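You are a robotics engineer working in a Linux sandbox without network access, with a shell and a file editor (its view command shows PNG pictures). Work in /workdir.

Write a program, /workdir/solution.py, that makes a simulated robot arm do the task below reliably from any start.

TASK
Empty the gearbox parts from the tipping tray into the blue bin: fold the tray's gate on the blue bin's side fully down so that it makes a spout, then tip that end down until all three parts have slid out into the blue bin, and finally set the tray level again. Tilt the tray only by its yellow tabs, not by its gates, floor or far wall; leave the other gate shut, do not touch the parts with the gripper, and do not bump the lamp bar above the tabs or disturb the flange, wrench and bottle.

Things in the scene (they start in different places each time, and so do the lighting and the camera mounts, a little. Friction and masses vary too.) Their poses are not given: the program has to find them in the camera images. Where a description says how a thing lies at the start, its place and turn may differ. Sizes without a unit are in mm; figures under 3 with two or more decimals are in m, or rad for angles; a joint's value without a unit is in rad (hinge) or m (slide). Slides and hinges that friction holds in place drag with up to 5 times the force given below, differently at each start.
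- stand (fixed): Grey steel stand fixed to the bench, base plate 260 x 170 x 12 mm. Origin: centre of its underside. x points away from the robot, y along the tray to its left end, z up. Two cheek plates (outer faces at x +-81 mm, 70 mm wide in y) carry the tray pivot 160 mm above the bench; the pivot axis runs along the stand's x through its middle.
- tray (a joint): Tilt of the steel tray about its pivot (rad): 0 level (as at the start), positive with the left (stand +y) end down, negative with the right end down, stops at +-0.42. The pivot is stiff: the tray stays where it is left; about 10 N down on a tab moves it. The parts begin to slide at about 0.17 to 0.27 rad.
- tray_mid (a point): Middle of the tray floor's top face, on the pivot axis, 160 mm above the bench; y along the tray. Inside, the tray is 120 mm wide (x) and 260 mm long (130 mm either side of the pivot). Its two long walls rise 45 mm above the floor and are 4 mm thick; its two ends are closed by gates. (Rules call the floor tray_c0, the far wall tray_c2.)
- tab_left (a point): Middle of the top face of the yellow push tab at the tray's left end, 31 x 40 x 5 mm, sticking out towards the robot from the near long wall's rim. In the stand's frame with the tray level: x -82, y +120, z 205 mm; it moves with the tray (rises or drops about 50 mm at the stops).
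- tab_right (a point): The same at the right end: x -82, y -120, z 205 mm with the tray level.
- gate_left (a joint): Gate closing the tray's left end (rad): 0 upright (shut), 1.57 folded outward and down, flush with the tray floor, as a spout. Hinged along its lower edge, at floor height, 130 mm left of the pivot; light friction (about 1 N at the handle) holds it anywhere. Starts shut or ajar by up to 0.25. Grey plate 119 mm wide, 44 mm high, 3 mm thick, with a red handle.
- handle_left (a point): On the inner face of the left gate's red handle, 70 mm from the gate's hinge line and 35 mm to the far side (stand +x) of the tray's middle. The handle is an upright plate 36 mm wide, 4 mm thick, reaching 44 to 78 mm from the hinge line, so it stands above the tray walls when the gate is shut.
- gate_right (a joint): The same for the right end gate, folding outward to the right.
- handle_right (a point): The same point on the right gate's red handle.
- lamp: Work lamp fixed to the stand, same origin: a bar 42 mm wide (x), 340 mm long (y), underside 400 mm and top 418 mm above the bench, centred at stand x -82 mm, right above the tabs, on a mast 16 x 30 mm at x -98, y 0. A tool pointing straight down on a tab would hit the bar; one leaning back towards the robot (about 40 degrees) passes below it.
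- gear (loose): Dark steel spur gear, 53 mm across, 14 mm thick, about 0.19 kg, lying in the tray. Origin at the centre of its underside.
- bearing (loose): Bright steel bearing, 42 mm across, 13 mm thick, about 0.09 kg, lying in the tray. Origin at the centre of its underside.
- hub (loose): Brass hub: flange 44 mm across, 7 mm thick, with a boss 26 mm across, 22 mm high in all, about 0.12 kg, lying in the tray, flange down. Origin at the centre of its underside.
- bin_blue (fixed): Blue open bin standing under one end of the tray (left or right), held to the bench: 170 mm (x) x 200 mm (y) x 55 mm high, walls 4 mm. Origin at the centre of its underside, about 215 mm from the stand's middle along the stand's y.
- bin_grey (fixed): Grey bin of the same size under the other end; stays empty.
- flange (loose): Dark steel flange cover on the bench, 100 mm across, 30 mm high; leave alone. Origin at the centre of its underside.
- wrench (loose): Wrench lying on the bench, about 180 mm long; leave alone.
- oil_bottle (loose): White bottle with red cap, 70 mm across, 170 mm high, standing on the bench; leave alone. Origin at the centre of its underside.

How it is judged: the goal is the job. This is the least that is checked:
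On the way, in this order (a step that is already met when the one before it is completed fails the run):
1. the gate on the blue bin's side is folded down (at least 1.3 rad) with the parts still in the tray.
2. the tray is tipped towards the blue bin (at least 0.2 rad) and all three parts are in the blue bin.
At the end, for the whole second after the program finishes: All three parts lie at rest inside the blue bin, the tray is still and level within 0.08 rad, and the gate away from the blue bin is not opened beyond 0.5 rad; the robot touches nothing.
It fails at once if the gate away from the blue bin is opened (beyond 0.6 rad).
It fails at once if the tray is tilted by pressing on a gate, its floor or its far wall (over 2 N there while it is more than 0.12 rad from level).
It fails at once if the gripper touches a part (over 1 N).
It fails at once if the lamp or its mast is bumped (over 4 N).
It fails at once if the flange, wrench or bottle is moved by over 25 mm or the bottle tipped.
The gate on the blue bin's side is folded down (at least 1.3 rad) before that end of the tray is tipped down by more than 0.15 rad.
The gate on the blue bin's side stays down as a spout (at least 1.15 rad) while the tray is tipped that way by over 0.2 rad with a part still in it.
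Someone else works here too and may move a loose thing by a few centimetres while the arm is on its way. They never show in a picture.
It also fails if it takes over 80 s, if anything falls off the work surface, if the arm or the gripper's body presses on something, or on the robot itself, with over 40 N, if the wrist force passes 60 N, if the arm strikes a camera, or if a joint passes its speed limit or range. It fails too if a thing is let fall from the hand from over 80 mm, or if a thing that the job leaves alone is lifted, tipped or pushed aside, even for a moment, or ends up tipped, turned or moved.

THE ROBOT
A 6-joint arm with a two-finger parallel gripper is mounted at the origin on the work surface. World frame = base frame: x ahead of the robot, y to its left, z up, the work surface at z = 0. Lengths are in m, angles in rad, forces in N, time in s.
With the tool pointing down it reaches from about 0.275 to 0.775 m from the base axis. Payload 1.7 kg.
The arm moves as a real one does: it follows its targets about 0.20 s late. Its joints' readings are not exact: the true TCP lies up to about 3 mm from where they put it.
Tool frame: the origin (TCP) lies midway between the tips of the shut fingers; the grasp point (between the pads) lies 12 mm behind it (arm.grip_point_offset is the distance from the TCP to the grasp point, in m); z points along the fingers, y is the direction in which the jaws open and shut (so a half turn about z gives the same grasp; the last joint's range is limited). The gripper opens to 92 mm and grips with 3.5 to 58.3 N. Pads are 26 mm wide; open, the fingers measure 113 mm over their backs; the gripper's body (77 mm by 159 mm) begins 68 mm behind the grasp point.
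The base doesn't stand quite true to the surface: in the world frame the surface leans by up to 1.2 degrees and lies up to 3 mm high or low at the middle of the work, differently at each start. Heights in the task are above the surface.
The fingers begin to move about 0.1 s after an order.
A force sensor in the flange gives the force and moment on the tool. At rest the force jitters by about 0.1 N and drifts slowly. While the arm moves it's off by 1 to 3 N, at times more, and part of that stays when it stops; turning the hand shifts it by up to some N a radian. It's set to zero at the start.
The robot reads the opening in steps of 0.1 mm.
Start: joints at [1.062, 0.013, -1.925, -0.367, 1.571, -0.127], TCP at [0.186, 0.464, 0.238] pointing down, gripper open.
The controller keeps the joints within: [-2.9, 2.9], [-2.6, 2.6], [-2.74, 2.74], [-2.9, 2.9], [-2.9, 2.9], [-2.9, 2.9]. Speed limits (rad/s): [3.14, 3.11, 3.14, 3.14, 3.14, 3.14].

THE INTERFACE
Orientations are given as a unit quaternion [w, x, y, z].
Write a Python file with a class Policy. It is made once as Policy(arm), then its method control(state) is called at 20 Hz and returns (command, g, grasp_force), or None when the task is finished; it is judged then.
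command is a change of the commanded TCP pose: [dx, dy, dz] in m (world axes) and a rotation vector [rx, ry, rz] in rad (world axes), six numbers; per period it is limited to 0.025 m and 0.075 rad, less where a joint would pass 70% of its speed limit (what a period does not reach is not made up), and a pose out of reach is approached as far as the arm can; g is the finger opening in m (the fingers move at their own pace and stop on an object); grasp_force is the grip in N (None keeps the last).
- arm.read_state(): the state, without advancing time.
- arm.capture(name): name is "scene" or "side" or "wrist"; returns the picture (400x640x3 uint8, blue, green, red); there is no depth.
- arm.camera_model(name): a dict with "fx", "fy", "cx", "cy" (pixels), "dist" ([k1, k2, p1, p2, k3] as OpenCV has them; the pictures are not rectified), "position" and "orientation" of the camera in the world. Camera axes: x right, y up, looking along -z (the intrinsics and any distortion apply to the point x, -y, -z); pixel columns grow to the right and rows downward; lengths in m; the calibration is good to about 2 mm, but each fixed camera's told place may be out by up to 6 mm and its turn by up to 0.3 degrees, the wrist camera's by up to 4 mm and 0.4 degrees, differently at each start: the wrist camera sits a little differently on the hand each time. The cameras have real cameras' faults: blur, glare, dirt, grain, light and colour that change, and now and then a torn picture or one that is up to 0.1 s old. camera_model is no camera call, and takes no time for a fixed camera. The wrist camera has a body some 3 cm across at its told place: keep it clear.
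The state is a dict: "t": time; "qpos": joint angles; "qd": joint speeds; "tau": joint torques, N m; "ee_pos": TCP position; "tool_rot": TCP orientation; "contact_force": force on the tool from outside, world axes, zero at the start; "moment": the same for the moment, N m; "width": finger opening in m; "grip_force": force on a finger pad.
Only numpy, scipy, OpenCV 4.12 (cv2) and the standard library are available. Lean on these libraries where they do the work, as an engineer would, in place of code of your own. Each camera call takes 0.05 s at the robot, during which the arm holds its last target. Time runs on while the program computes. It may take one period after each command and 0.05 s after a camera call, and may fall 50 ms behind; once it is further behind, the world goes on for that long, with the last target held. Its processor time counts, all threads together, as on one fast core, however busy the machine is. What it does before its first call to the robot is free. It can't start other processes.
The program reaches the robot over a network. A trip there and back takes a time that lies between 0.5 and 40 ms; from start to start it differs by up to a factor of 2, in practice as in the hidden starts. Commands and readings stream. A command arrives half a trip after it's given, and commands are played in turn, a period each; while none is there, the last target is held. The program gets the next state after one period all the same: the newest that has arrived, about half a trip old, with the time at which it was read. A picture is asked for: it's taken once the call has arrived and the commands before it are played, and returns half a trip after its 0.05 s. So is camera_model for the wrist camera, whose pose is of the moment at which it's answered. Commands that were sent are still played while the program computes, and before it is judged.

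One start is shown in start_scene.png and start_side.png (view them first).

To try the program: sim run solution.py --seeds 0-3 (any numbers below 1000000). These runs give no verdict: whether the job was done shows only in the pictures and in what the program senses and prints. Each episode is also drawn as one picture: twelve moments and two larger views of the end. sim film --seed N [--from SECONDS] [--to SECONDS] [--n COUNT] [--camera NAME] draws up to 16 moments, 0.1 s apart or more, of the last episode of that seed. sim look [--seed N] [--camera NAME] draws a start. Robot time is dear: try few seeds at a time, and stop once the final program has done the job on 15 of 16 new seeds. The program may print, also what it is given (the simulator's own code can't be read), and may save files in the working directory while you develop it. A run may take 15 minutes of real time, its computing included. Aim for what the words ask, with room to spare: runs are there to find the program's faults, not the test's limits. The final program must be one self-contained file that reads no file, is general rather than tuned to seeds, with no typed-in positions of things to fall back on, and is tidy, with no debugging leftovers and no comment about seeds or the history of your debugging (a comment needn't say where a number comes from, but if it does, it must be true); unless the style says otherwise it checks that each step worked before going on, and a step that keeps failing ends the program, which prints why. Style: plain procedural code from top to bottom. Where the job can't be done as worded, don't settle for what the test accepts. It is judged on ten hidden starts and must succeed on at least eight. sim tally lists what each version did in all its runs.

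View /workdir/start_scene.png

View /workdir/start_side.png

```bash
cd /workdir; ls -la; sim --help; sim run --help; sim look --help; sim film --help; nproc; python3 -c "import cv2,scipy,numpy;print(cv2.__version__,scipy.__version__,numpy.__version__)"
```

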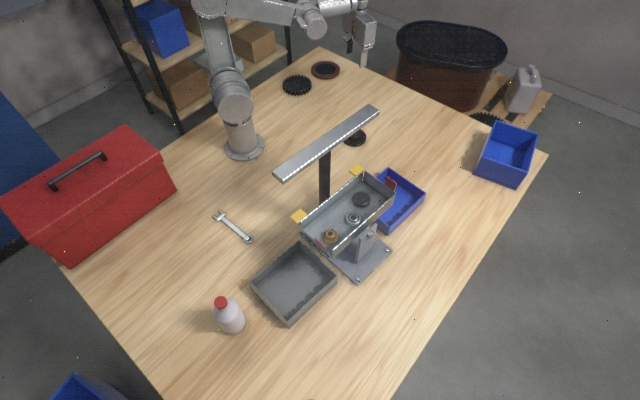

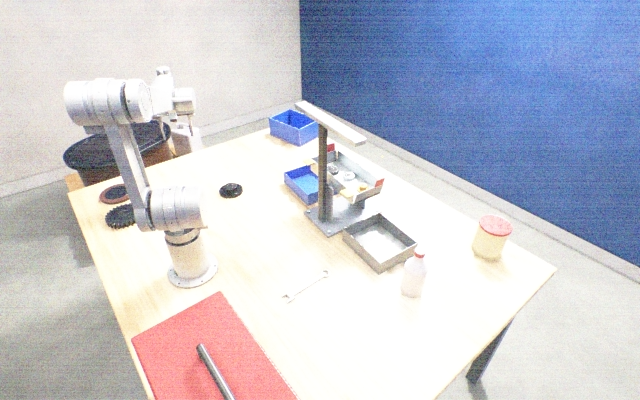

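```text
total 776
drwxr-xr-x  3 agent agent   4096 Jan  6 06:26 .
drwxr-xr-x 23 root  root    4096 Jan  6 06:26 ..
drwxr-xr-x  2 agent agent   4096 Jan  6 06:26 pics
-rw-r--r--  1 agent agent 368032 Jan  1  1970 start_scene.png
-rw-r--r--  1 agent agent 413029 Jan  1  1970 start_side.png
usage: sim [-h] {run,look,film,tally} ...

positional arguments:
  {run,look,film,tally}

options:
  -h, --help            show this help message and exit
usage: sim run [-h] [--seeds SEEDS] [--film] program

positional arguments:
  program

options:
  -h, --help     show this help message and exit
  --seeds SEEDS
  --film
usage: sim look [-h] [--seed SEED] [--camera CAMERA]

options:
  -h, --help       show this help message and exit
  --seed SEED
  --camera CAMERA
usage: sim film [-h] [--seed SEED] [--from START] [--to STOP] [--n N]
                [--camera CAMERA]

options:
  -h, --help       show this help message and exit
  --seed SEED
  --from START
  --to STOP
  --n N
  --camera CAMERA
4
4.12.0 1.16.1 2.3.5
```

```bash
cd /workdir; for s in 1 2 3; do sim look --seed $s; done; sim look --seed 1 --camera wrist; ls pics
cat > probe.py <<'E'
import numpy as np, cv2, time, pickle, os
class Policy:
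    def __init__(s, arm):
        s.arm=arm
        print([a for a in dir(arm) if not a.startswith('_')])
        print(arm.read_state())
        d={}
        for n in ('scene','side','wrist'):
            m=arm.camera_model(n); print(n,m)
            d[n]=(m,[arm.capture(n) for _ in range(3)])
        os.makedirs('data',exist_ok=True)
        k=len(os.listdir('data'))
        pickle.dump(d,open(f'data/start{k}.pkl','wb'))
        print(k,arm.read_state()['t'])
    def control(s,st): return None
E
sim run probe.py --seeds 0-1
```

```text
picture: /workdir/pics/look_1.png
picture: /workdir/pics/look_2.png
picture: /workdir/pics/look_3.png
picture: /workdir/pics/look_4.png
look_1.png
look_2.png
look_3.png
look_4.png
seed 0: ran (1.99 s)
  peaks (forces smoothed over 0.04 s; joint_speed as a share of its limit): {'wrist_N': 0.01, 'joint_speed': 0.0}
  printed:
    ['IKError', 'camera_model', 'capture', 'grip_point_offset', 'read_state']
    {'t': 0.0, 'qpos': array([ 1.06217773,  0.01328718, -1.92596925, -0.36719154,  1.57080235,
           -0.12686214]), 'qd': array([ 3.58336872e-04, -1.82334657e-04, -6.68243842e-04,  1.30619897e-04,
           -3.99157514e-04, -6.61184242e-05]), 'tau': array([ 8.12133122e-04, -1.74195368e+01,  1.30554301e+01, -3.21122670e+00,
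           -1.96982500e-02,  2.04196875e-02]), 'ee_pos': array([0.18616844, 0.46377329, 0.23797603]), 'tool_rot': array([ 2.83243704e-04,  8.28417320e-01,  5.60111008e-01, -5.67530451e-04]), 'contact_force': array([0., 0., 0.]), 'moment': array([-6.60103402e-05, -9.28786576e-04,  5.61832659e-04]), 'grip_force': 0.0, 'width': 0.09190000000000001}
    scene {'fx': 361.84166666666664, 'fy': 361.3666666666667, 'cx': 319.43333333333334, 'cy': 198.23333333333332, 'dist': array([-0.05131,  0.06301, -0.00028,  0.00131, -0.0217 ]), 'position': array([ 0.9008259 , -0.60435455,  1.04804393]), 'orientation': array([0.88600557, 0.29541339, 0.10891353, 0.3403864 ])}
    side {'fx': 360.225, 'fy': 359.85833333333335, 'cx': 321.23333333333335, 'cy': 200.35000000000002, 'dist': array([-5.334e-02,  6.130e-02,  9.000e-05,  2.300e-04, -2.032e-02]), 'position': array([-0.18600721, -0.92087433,  0.85417281]), 'orientation': array([ 0.83167896,  0.44198771, -0.15754502, -0.29687798])}
    wrist {'fx': 407.59999999999997, 'fy': 407.59999999999997, 'cx': 325.3888888888889, 'cy': 196.7888888888889, 'dist': array([0., 0., 0., 0., 0.]), 'position': array([0.19472676, 0.54078677, 0.39956851]), 'orientation': array([ 0.97298802, -0.13154134,  0.02541782, -0.188003  ])}
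    1 0.6833
seed 1: ran (1.94 s)
  peaks (forces smoothed over 0.04 s; joint_speed as a share of its limit): {'wrist_N': 0.03, 'joint_speed': 0.0}
  printed:
    ['IKError', 'camera_model', 'capture', 'grip_point_offset', 'read_state']
    {'t': 0.0, 'qpos': array([ 1.06221366,  0.01330512, -1.92600278, -0.36722337,  1.57081224,
           -0.12678569]), 'qd': array([-1.56770131e-04, -2.24378637e-05, -3.44083896e-04, -2.35782195e-04,
            8.63542128e-04,  3.89438095e-04]), 'tau': array([ -0.18193709, -17.10336678,  15.58179119,  -3.21664428,
             0.02967681,   0.04732624]), 'ee_pos': array([0.18614762, 0.46377708, 0.23795699]), 'tool_rot': array([ 2.83288289e-04,  8.28428661e-01,  5.60094223e-01, -5.78516388e-04]), 'contact_force': array([0., 0., 0.]), 'moment': array([0.01076516, 0.00717636, 0.00405643]), 'grip_force': 0.0, 'width': 0.09190000000000001}
    scene {'fx': 361.84166666666664, 'fy': 361.3666666666667, 'cx': 319.43333333333334, 'cy': 198.23333333333332, 'dist': array([-0.05131,  0.06301, -0.00028,  0.00131, -0.0217 ]), 'position': array([ 0.91995375, -0.61296571,  1.00568729]), 'orientation': array([0.88480395, 0.31042076, 0.11848928, 0.32668213])}
    side {'fx': 360.225, 'fy': 359.85833333333335, 'cx': 321.23333333333335, 'cy': 200.35000000000002, 'dist': array([-5.334e-02,  6.130e-02,  9.000e-05,  2.300e-04, -2.032e-02]), 'position': array([-0.17214922, -0.89602343,  0.88614871]), 'orientation': array([ 0.83261555,  0.43225063, -0.14316141, -0.31530233])}
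    wrist {'fx': 407.59999999999997, 'fy': 407.59999999999997, 'cx': 325.3888888888889, 'cy': 196.7888888888889, 'dist': array([0., 0., 0., 0., 0.]), 'position': array([0.19476086, 0.5408566 , 0.39982721]), 'orientation': array([ 0.97301823, -0.13132247,  0.02534633, -0.18800929])}
    0 0.6333
2 run
```

View /workdir/pics/look_1.png

View /workdir/pics/look_2.png

View /workdir/pics/look_3.png

View /workdir/pics/look_4.png

```bash
cd /workdir; ls pics; sim tally
```

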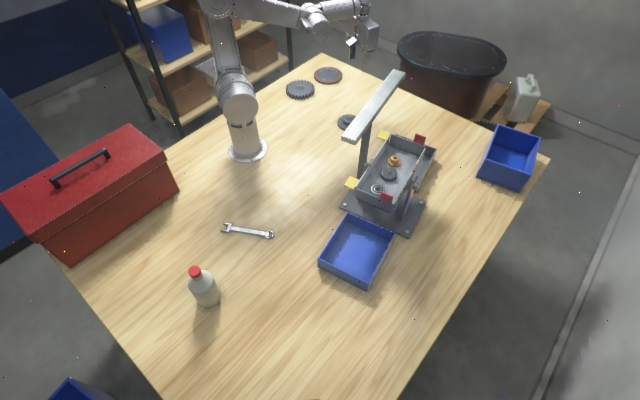

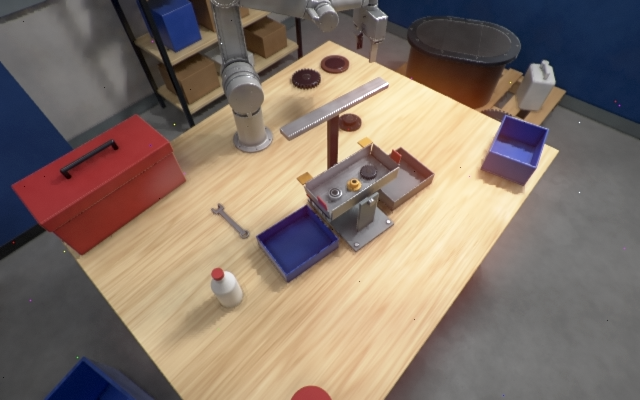

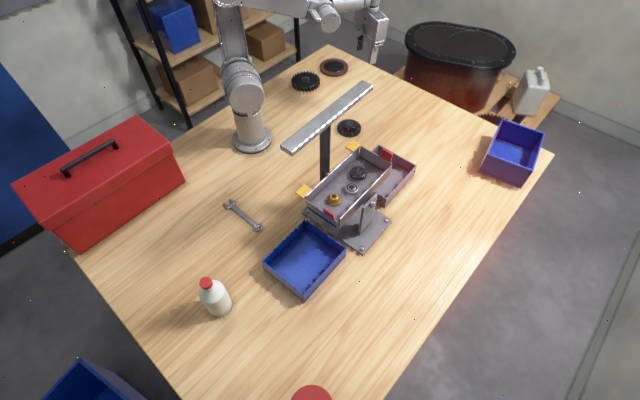

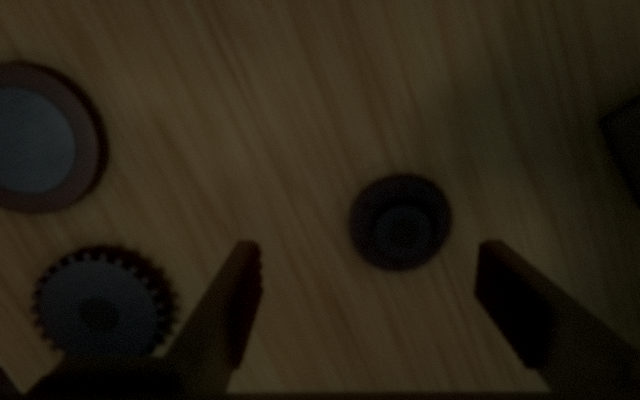

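```text
look_1.png
look_2.png
look_3.png
look_4.png
version 1, probe.py: 2 runs, on seeds 0-1; peak wrist force 0 N, highest fall 0 mm, largest shift of a thing to be left alone 0 mm
The program as it stands hasn't run.
```

```bash
cd /workdir; cat > an0.py <<'E'
import numpy as np, cv2, pickle
from scipy.spatial.transform import Rotation as R
def ray(m,uv):
    K=np.array([[m['fx'],0,m['cx']],[0,m['fy'],m['cy']],[0,0,1]])
    p=cv2.undistortPoints(np.array([[uv]],float),K,m['dist'])[0,0]
    return R.from_quat(m['orientation'],scalar_first=True).apply([p[0],-p[1],-1])
def hit(m,uv,z):
    d=ray(m,uv);return m['position']+d*(z-m['position'][2])/d[2]
if __name__=='__main__':
    d=pickle.load(open('data/start0.pkl','rb'));m=d['scene'][0]
    for uv,z in [((352,183),.205),((384,135),.205),((194,271),.17),((346,122),.03),((510,150),.08)]:print(hit(m,uv,z))
    d=pickle.load(open('data/start1.pkl','rb'));m=d['scene'][0]
    for uv,z in [((298,215),.205),((356,171),.205),((220,302),.17)]:print(hit(m,uv,z))
    a=[cv2.resize(d['scene'][1][0][80:340,220:480],None,fx=3,fy=3,interpolation=cv2.INTER_CUBIC),cv2.resize(d['side'][1][0][40:300,40:300],None,fx=3,fy=3,interpolation=cv2.INTER_CUBIC)]
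    cv2.imwrite('v.png',np.hstack(a))
E
python3 an0.py
```

View /workdir/v.png

```text
[ 0.53151064 -0.02248582  0.205     ]
[0.48363019 0.21407135 0.205     ]
[ 0.38819664 -0.4987696   0.17      ]
[0.22137979 0.35989238 0.03      ]
[0.81701129 0.57689462 0.08      ]
[ 0.48109045 -0.2161245   0.205     ]
[0.49989768 0.02199129 0.205     ]
[ 0.5013211  -0.52119013  0.17      ]
```

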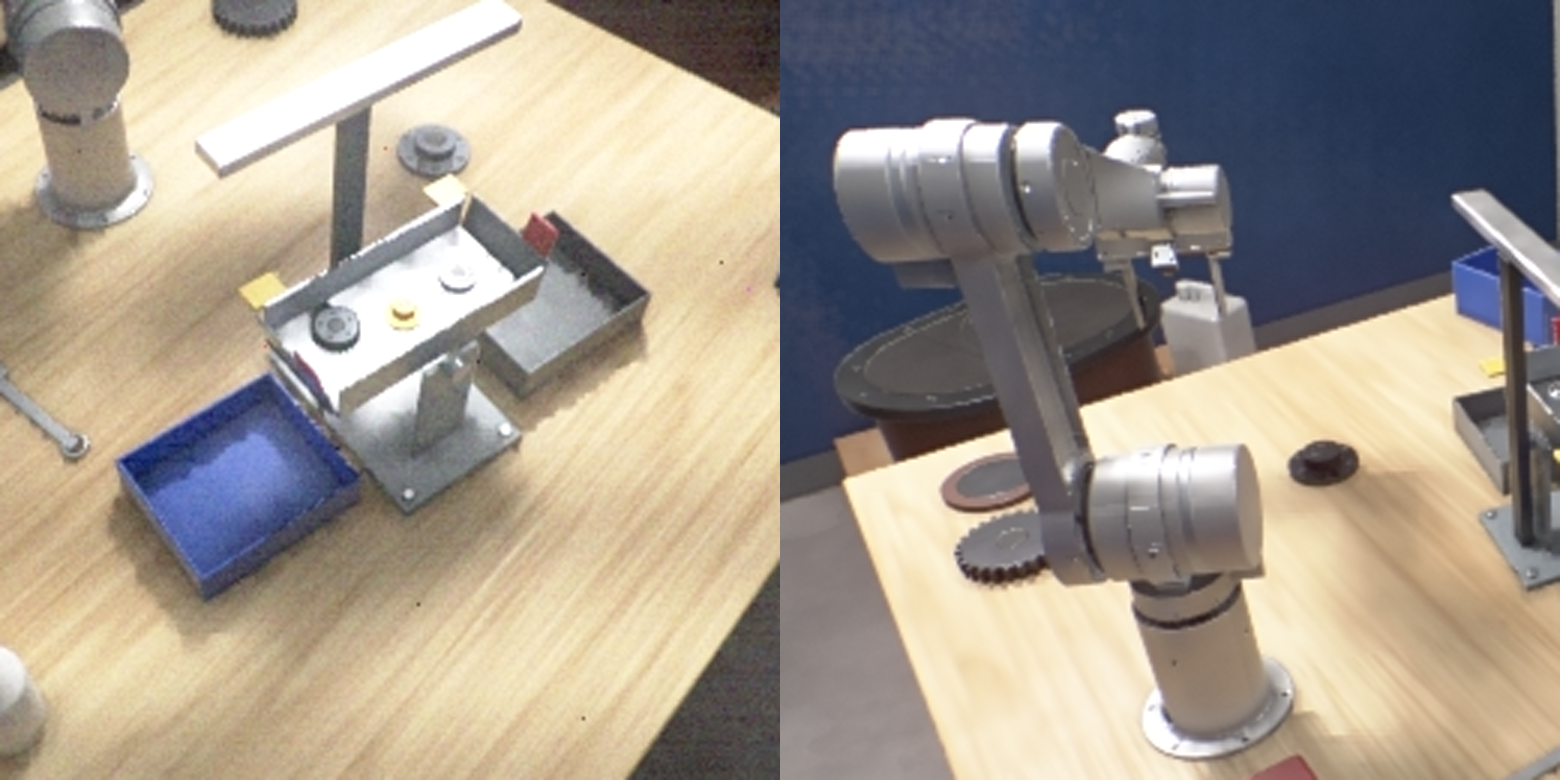

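```bash
cd /workdir; cat > probe.py <<'E'
import numpy as np, cv2, time, pickle, os
from scipy.spatial.transform import Rotation as R
def ori(lean,az,roll=0):
    return R.from_euler('z',az)*R.from_euler('y',-lean)*R.from_euler('x',np.pi)*R.from_euler('z',roll)
class Policy:
    def __init__(s, arm):
        s.arm=arm; s.log=[]; s.d={}; s.g=s.run()
    def snap(s,tag):
        for n in ('scene','side','wrist'):
            s.d[tag,n]=(s.arm.camera_model(n),[s.arm.capture(n) for _ in range(3)],s.st)
    def move(s,p,r,T):
        p0,r0=s.p,s.r; n=int(T*20); rv=(r*r0.inv()).as_rotvec(); u0=0
        for i in range(1,n+1):
            u=.5-.5*np.cos(np.pi*i/n)
            yield np.r_[(np.array(p)-p0)*(u-u0),rv*(u-u0)],0.,20
            u0=u
        s.p,s.r=np.array(p),r
        for i in range(10): yield np.zeros(6),0.,20
        print(s.st['ee_pos'].round(4),s.st['qpos'].round(2),s.st['contact_force'].round(1))
    def run(s):
        s.p=s.st['ee_pos'];s.r=R.from_quat(s.st['tool_rot'],scalar_first=True)
        s.snap('start')
        yield from s.move([.25,.3,.40],ori(.3,.7),2)
        yield from s.move([.34,0,.38],ori(.8,0),2)
        s.snap('view')
        yield from s.move([.36,0,.30],ori(.9,.2,.3),1.5)
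        s.snap('view2')
        yield from s.move([.36,0,.50],ori(.2,-.3,-.3),2)
        s.snap('view3')
        k=len(os.listdir('data'))
        pickle.dump((s.d,s.log),open(f'data/k{k}.pkl','wb'));print(k)
    def control(s,st):
        s.st=st; s.log.append(st)
        return next(s.g,None)
E
sim run probe.py --seeds 1; ls data pics
```

```text
seed 1: ran (13.37 s)
  peaks (forces smoothed over 0.04 s; joint_speed as a share of its limit): {'wrist_N': 0.55, 'joint_speed': 0.35}
  printed:
    [0.2501 0.3004 0.4001] [ 0.72 -0.61 -2.06 -0.18  1.57  0.02] [-2.8 -0.8 -0.6]
    [0.34   0.0006 0.3809] [-0.36 -1.16 -2.69 -0.73  1.83 -0.26] [-5.8  0.3 -2.1]
    [ 0.3729 -0.0119  0.3551] [-0.54 -0.93 -2.74 -0.94  2.12 -0.24] [-6.1 -0.1 -3.1]
    [ 0.3728 -0.0122  0.5547] [-0.19 -0.36 -1.28  0.5   1.55 -0.19] [-4.6 -0.1 -0.5]
    2
seed 1 drawn, picture: /workdir/pics/film_3_1.png
1 run
data:
k2.pkl
start0.pkl
start1.pkl

pics:
film_3_1.png
look_1.png
look_2.png
look_3.png
look_4.png
```

```bash
cd /workdir; cat > kin.py <<'E'
import numpy as np, cv2, pickle
from scipy.spatial.transform import Rotation as R
from scipy.optimize import least_squares
d,log=pickle.load(open('data/k2.pkl','rb'))
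Q=np.array([s['qpos'] for s in log]);P=np.array([s['ee_pos'] for s in log]);Rr=R.from_quat([s['tool_rot'] for s in log],scalar_first=True)
def rot(ax,a): return R.from_euler(ax,a)
import itertools
best=[]
for s5,s6,a5 in itertools.product((1,-1),(1,-1),'z'):
    # zero pose: tool along +x when pitch sum 0
    r4=rot('z',Q[:,0])*rot('y',Q[:,1]-Q[:,2]+Q[:,3]-np.pi/2)
    r5=r4*rot('x',s5*(Q[:,4]-np.pi/2))
    r6=r5*rot('x',np.pi)*rot('z',s6*Q[:,5])
    e=(r6.inv()*Rr).as_rotvec(); print(s5,s6,e.mean(0),e.std(0))
    if e.std(0).max()<.01: best=(r4,r5,r6)
r4,r5,r6=best
r1=rot('z',Q[:,0]);r2=r1*rot('y',Q[:,1]);r3=r1*rot('y',Q[:,1]-Q[:,2])
cols=[('h',np.tile([0,0,1.],(len(Q),1))),('1y',r1.apply([0,1,0])),('2z',r2.apply([0,0,1])),('3z',r3.apply([0,0,1])),('3x',r3.apply([1,0,0])),('4x',r4.apply([1,0,0])),('4z',r4.apply([0,0,1])),('6z',r6.apply([0,0,1]))]
A=np.stack([c.ravel() for _,c in cols],1);x,*_=np.linalg.lstsq(A,P.ravel(),rcond=None)
print(dict(zip([n for n,_ in cols],x.round(4))),np.abs(A@x-P.ravel()).max())
for t in ('start','view','view2','view3'):
    m,_,st=d[t,'wrist'];r=R.from_quat(st['tool_rot'],scalar_first=True)
    print(r.inv().apply(m['position']-st['ee_pos']),(r.inv()*R.from_quat(m['orientation'],scalar_first=True)).as_matrix().round(3))
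cv2.imwrite('v.png',np.vstack([np.hstack([d[t,n][1][0] for n in('scene','side','wrist')]) for t in ('view','view2','view3')]))
E
python3 kin.py
```

View /workdir/v.png

```text
1 1 [-5.86258022e-17  5.05810647e-17 -1.28693665e-16] [7.27048953e-17 1.41671437e-16 1.13924996e-16]
1 -1 [-4.87974330e-17  5.84369701e-17 -3.05746392e-01] [7.01408102e-17 1.36634322e-16 2.11303275e-01]
-1 1 [ 3.27226178e-01  8.37055455e-02 -1.12342684e-16] [4.00839881e-01 9.91270582e-02 1.06482096e-16]
-1 -1 [ 3.40879880e-01  7.86400077e-17 -2.93837946e-01] [4.16920392e-01 1.47191894e-16 2.01286949e-01]
{'h': np.float64(0.2596), '1y': np.float64(0.0632), '2z': np.float64(0.3156), '3z': np.float64(0.3135), '3x': np.float64(0.0), '4x': np.float64(0.1993), '4z': np.float64(-0.0), '6z': np.float64(0.224)} 5.551115123125783e-16
[ 0.07453216 -0.02075483 -0.16196174] [[ 0.     0.965  0.264]
 [ 1.     0.    -0.   ]
 [-0.     0.264 -0.965]]
[ 0.07441042 -0.02043417 -0.16134435] [[-0.001  0.964  0.265]
 [ 1.     0.001 -0.   ]
 [-0.     0.265 -0.964]]
[ 0.07445248 -0.0205925  -0.16156193] [[-0.     0.964  0.265]
 [ 1.     0.     0.   ]
 [-0.     0.265 -0.964]]
[ 0.07472392 -0.02101961 -0.16178563] [[ 0.001  0.964  0.265]
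 [ 1.    -0.001 -0.001]
 [-0.     0.265 -0.964]]
```

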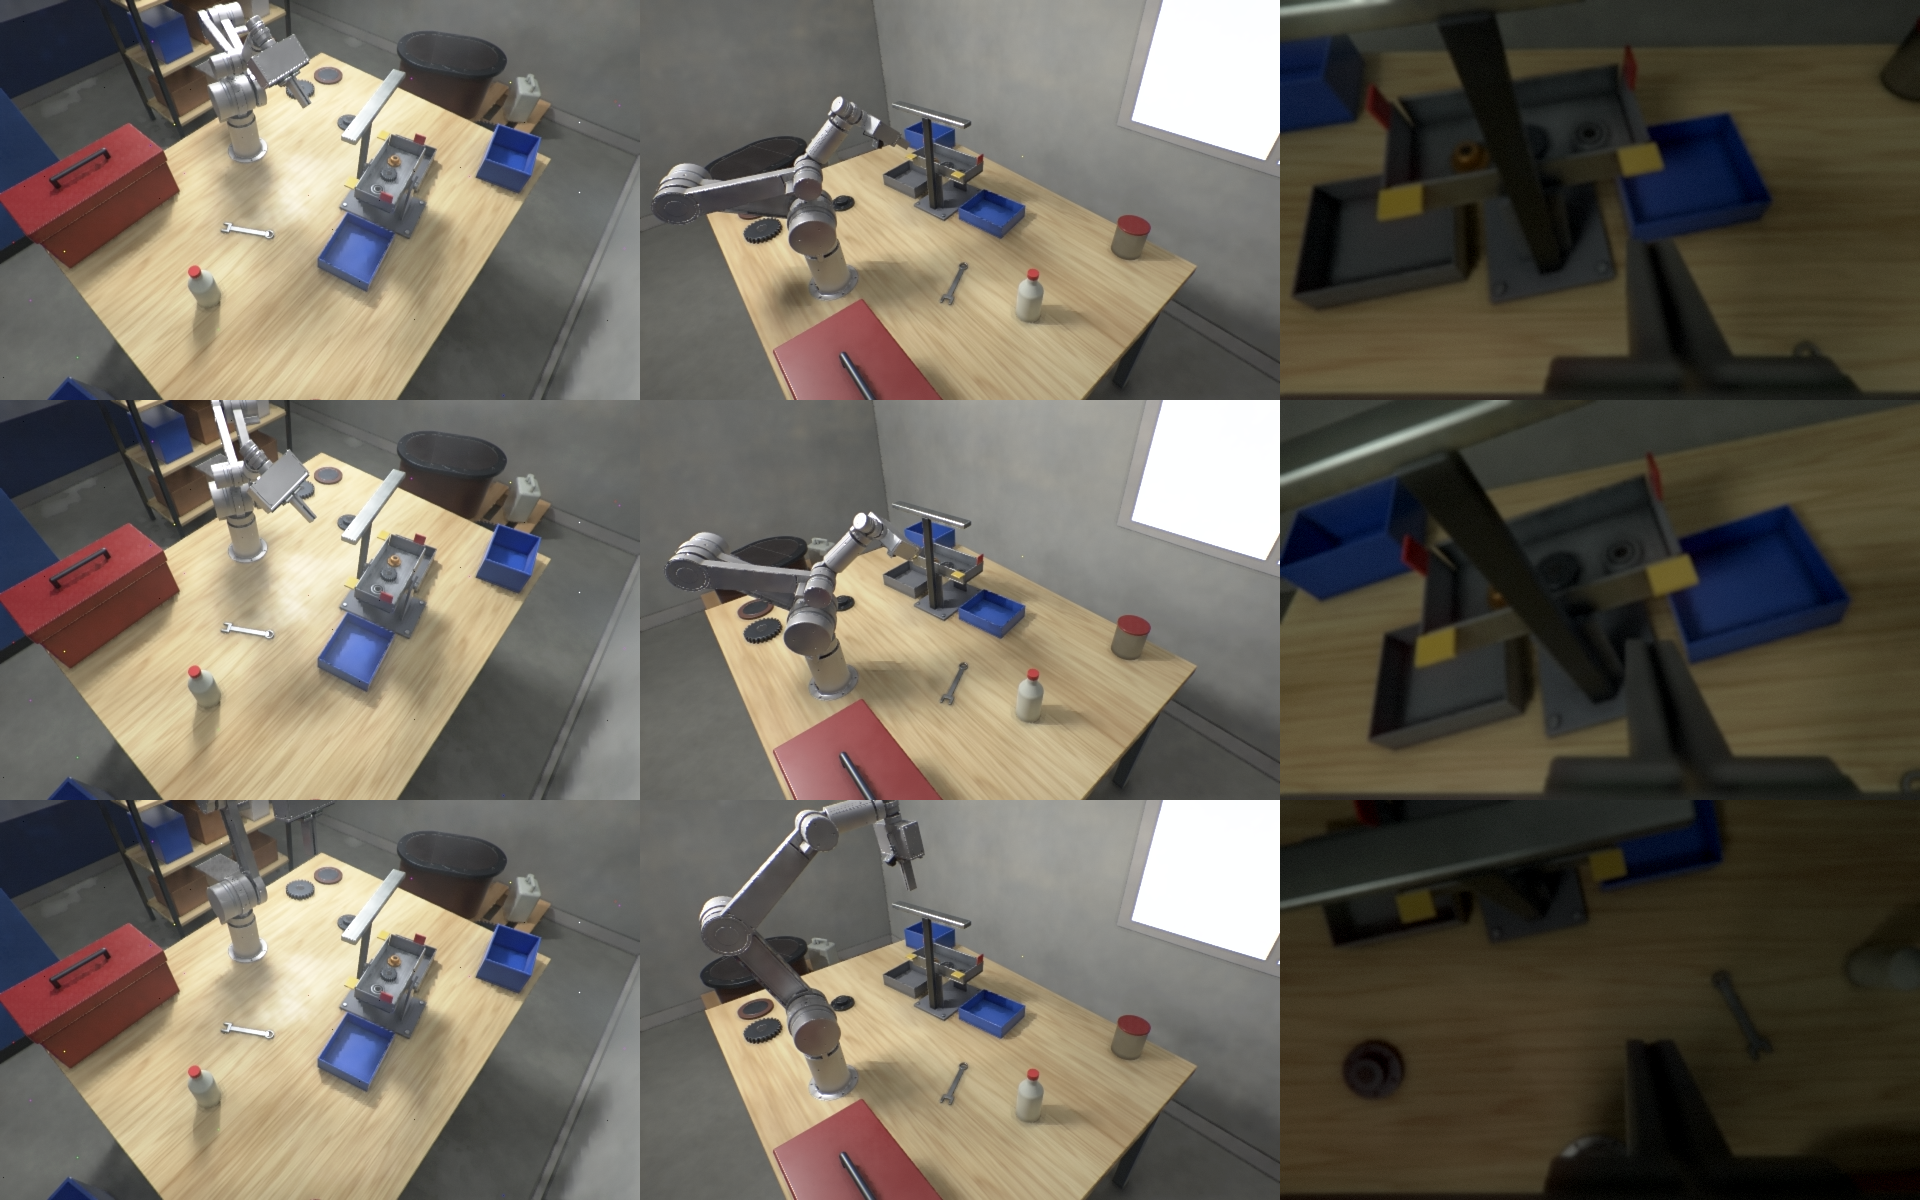

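```bash
cd /workdir; cat > geo.py <<'E'
import numpy as np, cv2, pickle
from scipy.spatial.transform import Rotation as R
def rot(a,x): return R.from_euler(a,x)
def fk(q):
    r1=rot('z',q[0]);r2=r1*rot('y',q[1]);r3=r1*rot('y',q[1]-q[2]);r4=r1*rot('y',q[1]-q[2]+q[3]-np.pi/2)
    r6=r4*rot('x',q[4]-np.pi/2)*rot('x',np.pi)*rot('z',q[5])
    s=np.array([0,0,.2596])+r1.apply([0,.0632,0]);e=s+r2.apply([0,0,.3156]);j=e+r3.apply([0,0,.3135]);w=j+r4.apply([.1993,0,0]);t=w+r6.apply([0,0,.224])
    return s,e,j,w,t,r1,r4,r6
def proj(m,P):
    c=R.from_quat(m['orientation'],scalar_first=True).inv().apply(np.atleast_2d(P)-m['position'])*[1,-1,-1]
    K=np.array([[m['fx'],0,m['cx']],[0,m['fy'],m['cy']],[0,0,1]])
    return cv2.projectPoints(c,np.zeros(3),np.zeros(3),K,m['dist'])[0][:,0],c[:,2]
if __name__=='__main__':
    d,log=pickle.load(open('data/k2.pkl','rb'));out=[]
    for t,n,x0,y0 in [('view3','side',50,0),('view','side',90,60),('view','scene',160,0),('start','side',40,40)]:
        m,ims,st=d[t,n];s,e,j,w,tc,r1,r4,r6=fk(st['qpos'])
        im=cv2.resize(np.mean(ims,0).astype('u1')[y0:y0+200,x0:x0+240],None,fx=4,fy=4,interpolation=cv2.INTER_CUBIC)
        f=lambda P:((proj(m,P)[0]-[x0,y0]+.5)*4).astype(int)
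        cv2.polylines(im,[f([s,e,j,w,tc])],False,(0,255,0),1)
        for p in (j,w,(j+w)/2): cv2.circle(im,f(p)[0],int(.04*m['fx']/proj(m,p)[1][0]*4),(0,0,255),1)
        cv2.polylines(im,[f([j-r1.apply([0,.1,0]),j+r1.apply([0,.1,0])])],False,(255,0,0),1)
        for z in(-.08,-.16): cv2.polylines(im,[f(tc+r6.apply([[a*.0385,b*.08,z] for a,b in((1,1),(1,-1),(-1,-1),(-1,1))]))],True,(0,255,255),1)
        cv2.circle(im,f(d[t,'wrist'][0]['position'])[0],4,(255,0,255),-1)
        out.append(im)
    cv2.imwrite('v.png',np.vstack([np.hstack(out[:2]),np.hstack(out[2:])]))
E
python3 geo.py
python3 - <<'E'
s=open('/workdir/probe.py').read()
a=s.index("        yield from s.move([.25");b=s.index("        k=len")
s=s[:a]+"        yield from s.move([.33,0,.44],ori(.65,0),2.5)\n        s.snap('view')\n"+s[b:].replace("k=len(os.listdir('data'))","k=int(time.time()*1000)%10**8*100+os.getpid()%100").replace("data/k","data/v")
s=s.replace("print(s.st['ee_pos'].round(4),s.st['qpos'].round(2),s.st['contact_force'].round(1))","pass")
open('/workdir/probe.py','w').write(s)
E
sim run probe.py --seeds 2-13 | grep -v peaks
```

View /workdir/v.png

```text
seed 2: ran (5.61 s)
  printed:
    1709082504
seed 3: ran (5.62 s)
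  printed:
    1709010606
seed 4: ran (5.49 s)
  printed:
    1709069010
seed 5: ran (5.7 s)
  printed:
    1709176412
seed 6: ran (5.61 s)
  printed:
    1710368145
seed 7: ran (5.5 s)
  printed:
    1710349134
seed 8: ran (5.54 s)
  printed:
    1710364052
seed 9: ran (5.7 s)
  printed:
    1710445355
seed 10: ran (5.52 s)
  printed:
    1711556434
seed 11: ran (5.64 s)
  printed:
    1711460937
seed 12: ran (5.53 s)
  printed:
    1711597140
seed 13: ran (5.69 s)
  printed:
    1711601243
seed 2 drawn, picture: /workdir/pics/film_15_2.png
seed 3 drawn, picture: /workdir/pics/film_15_3.png
seed 4 drawn, picture: /workdir/pics/film_15_4.png
seed 5 drawn, picture: /workdir/pics/film_15_5.png
seed 6 drawn, picture: /workdir/pics/film_15_6.png
seed 7 drawn, picture: /workdir/pics/film_15_7.png
seed 8 drawn, picture: /workdir/pics/film_15_8.png
seed 9 drawn, picture: /workdir/pics/film_15_9.png
seed 10 drawn, picture: /workdir/pics/film_15_10.png
seed 11 drawn, picture: /workdir/pics/film_15_11.png
seed 12 drawn, picture: /workdir/pics/film_15_12.png
seed 13 drawn, picture: /workdir/pics/film_15_13.png
12 run
```

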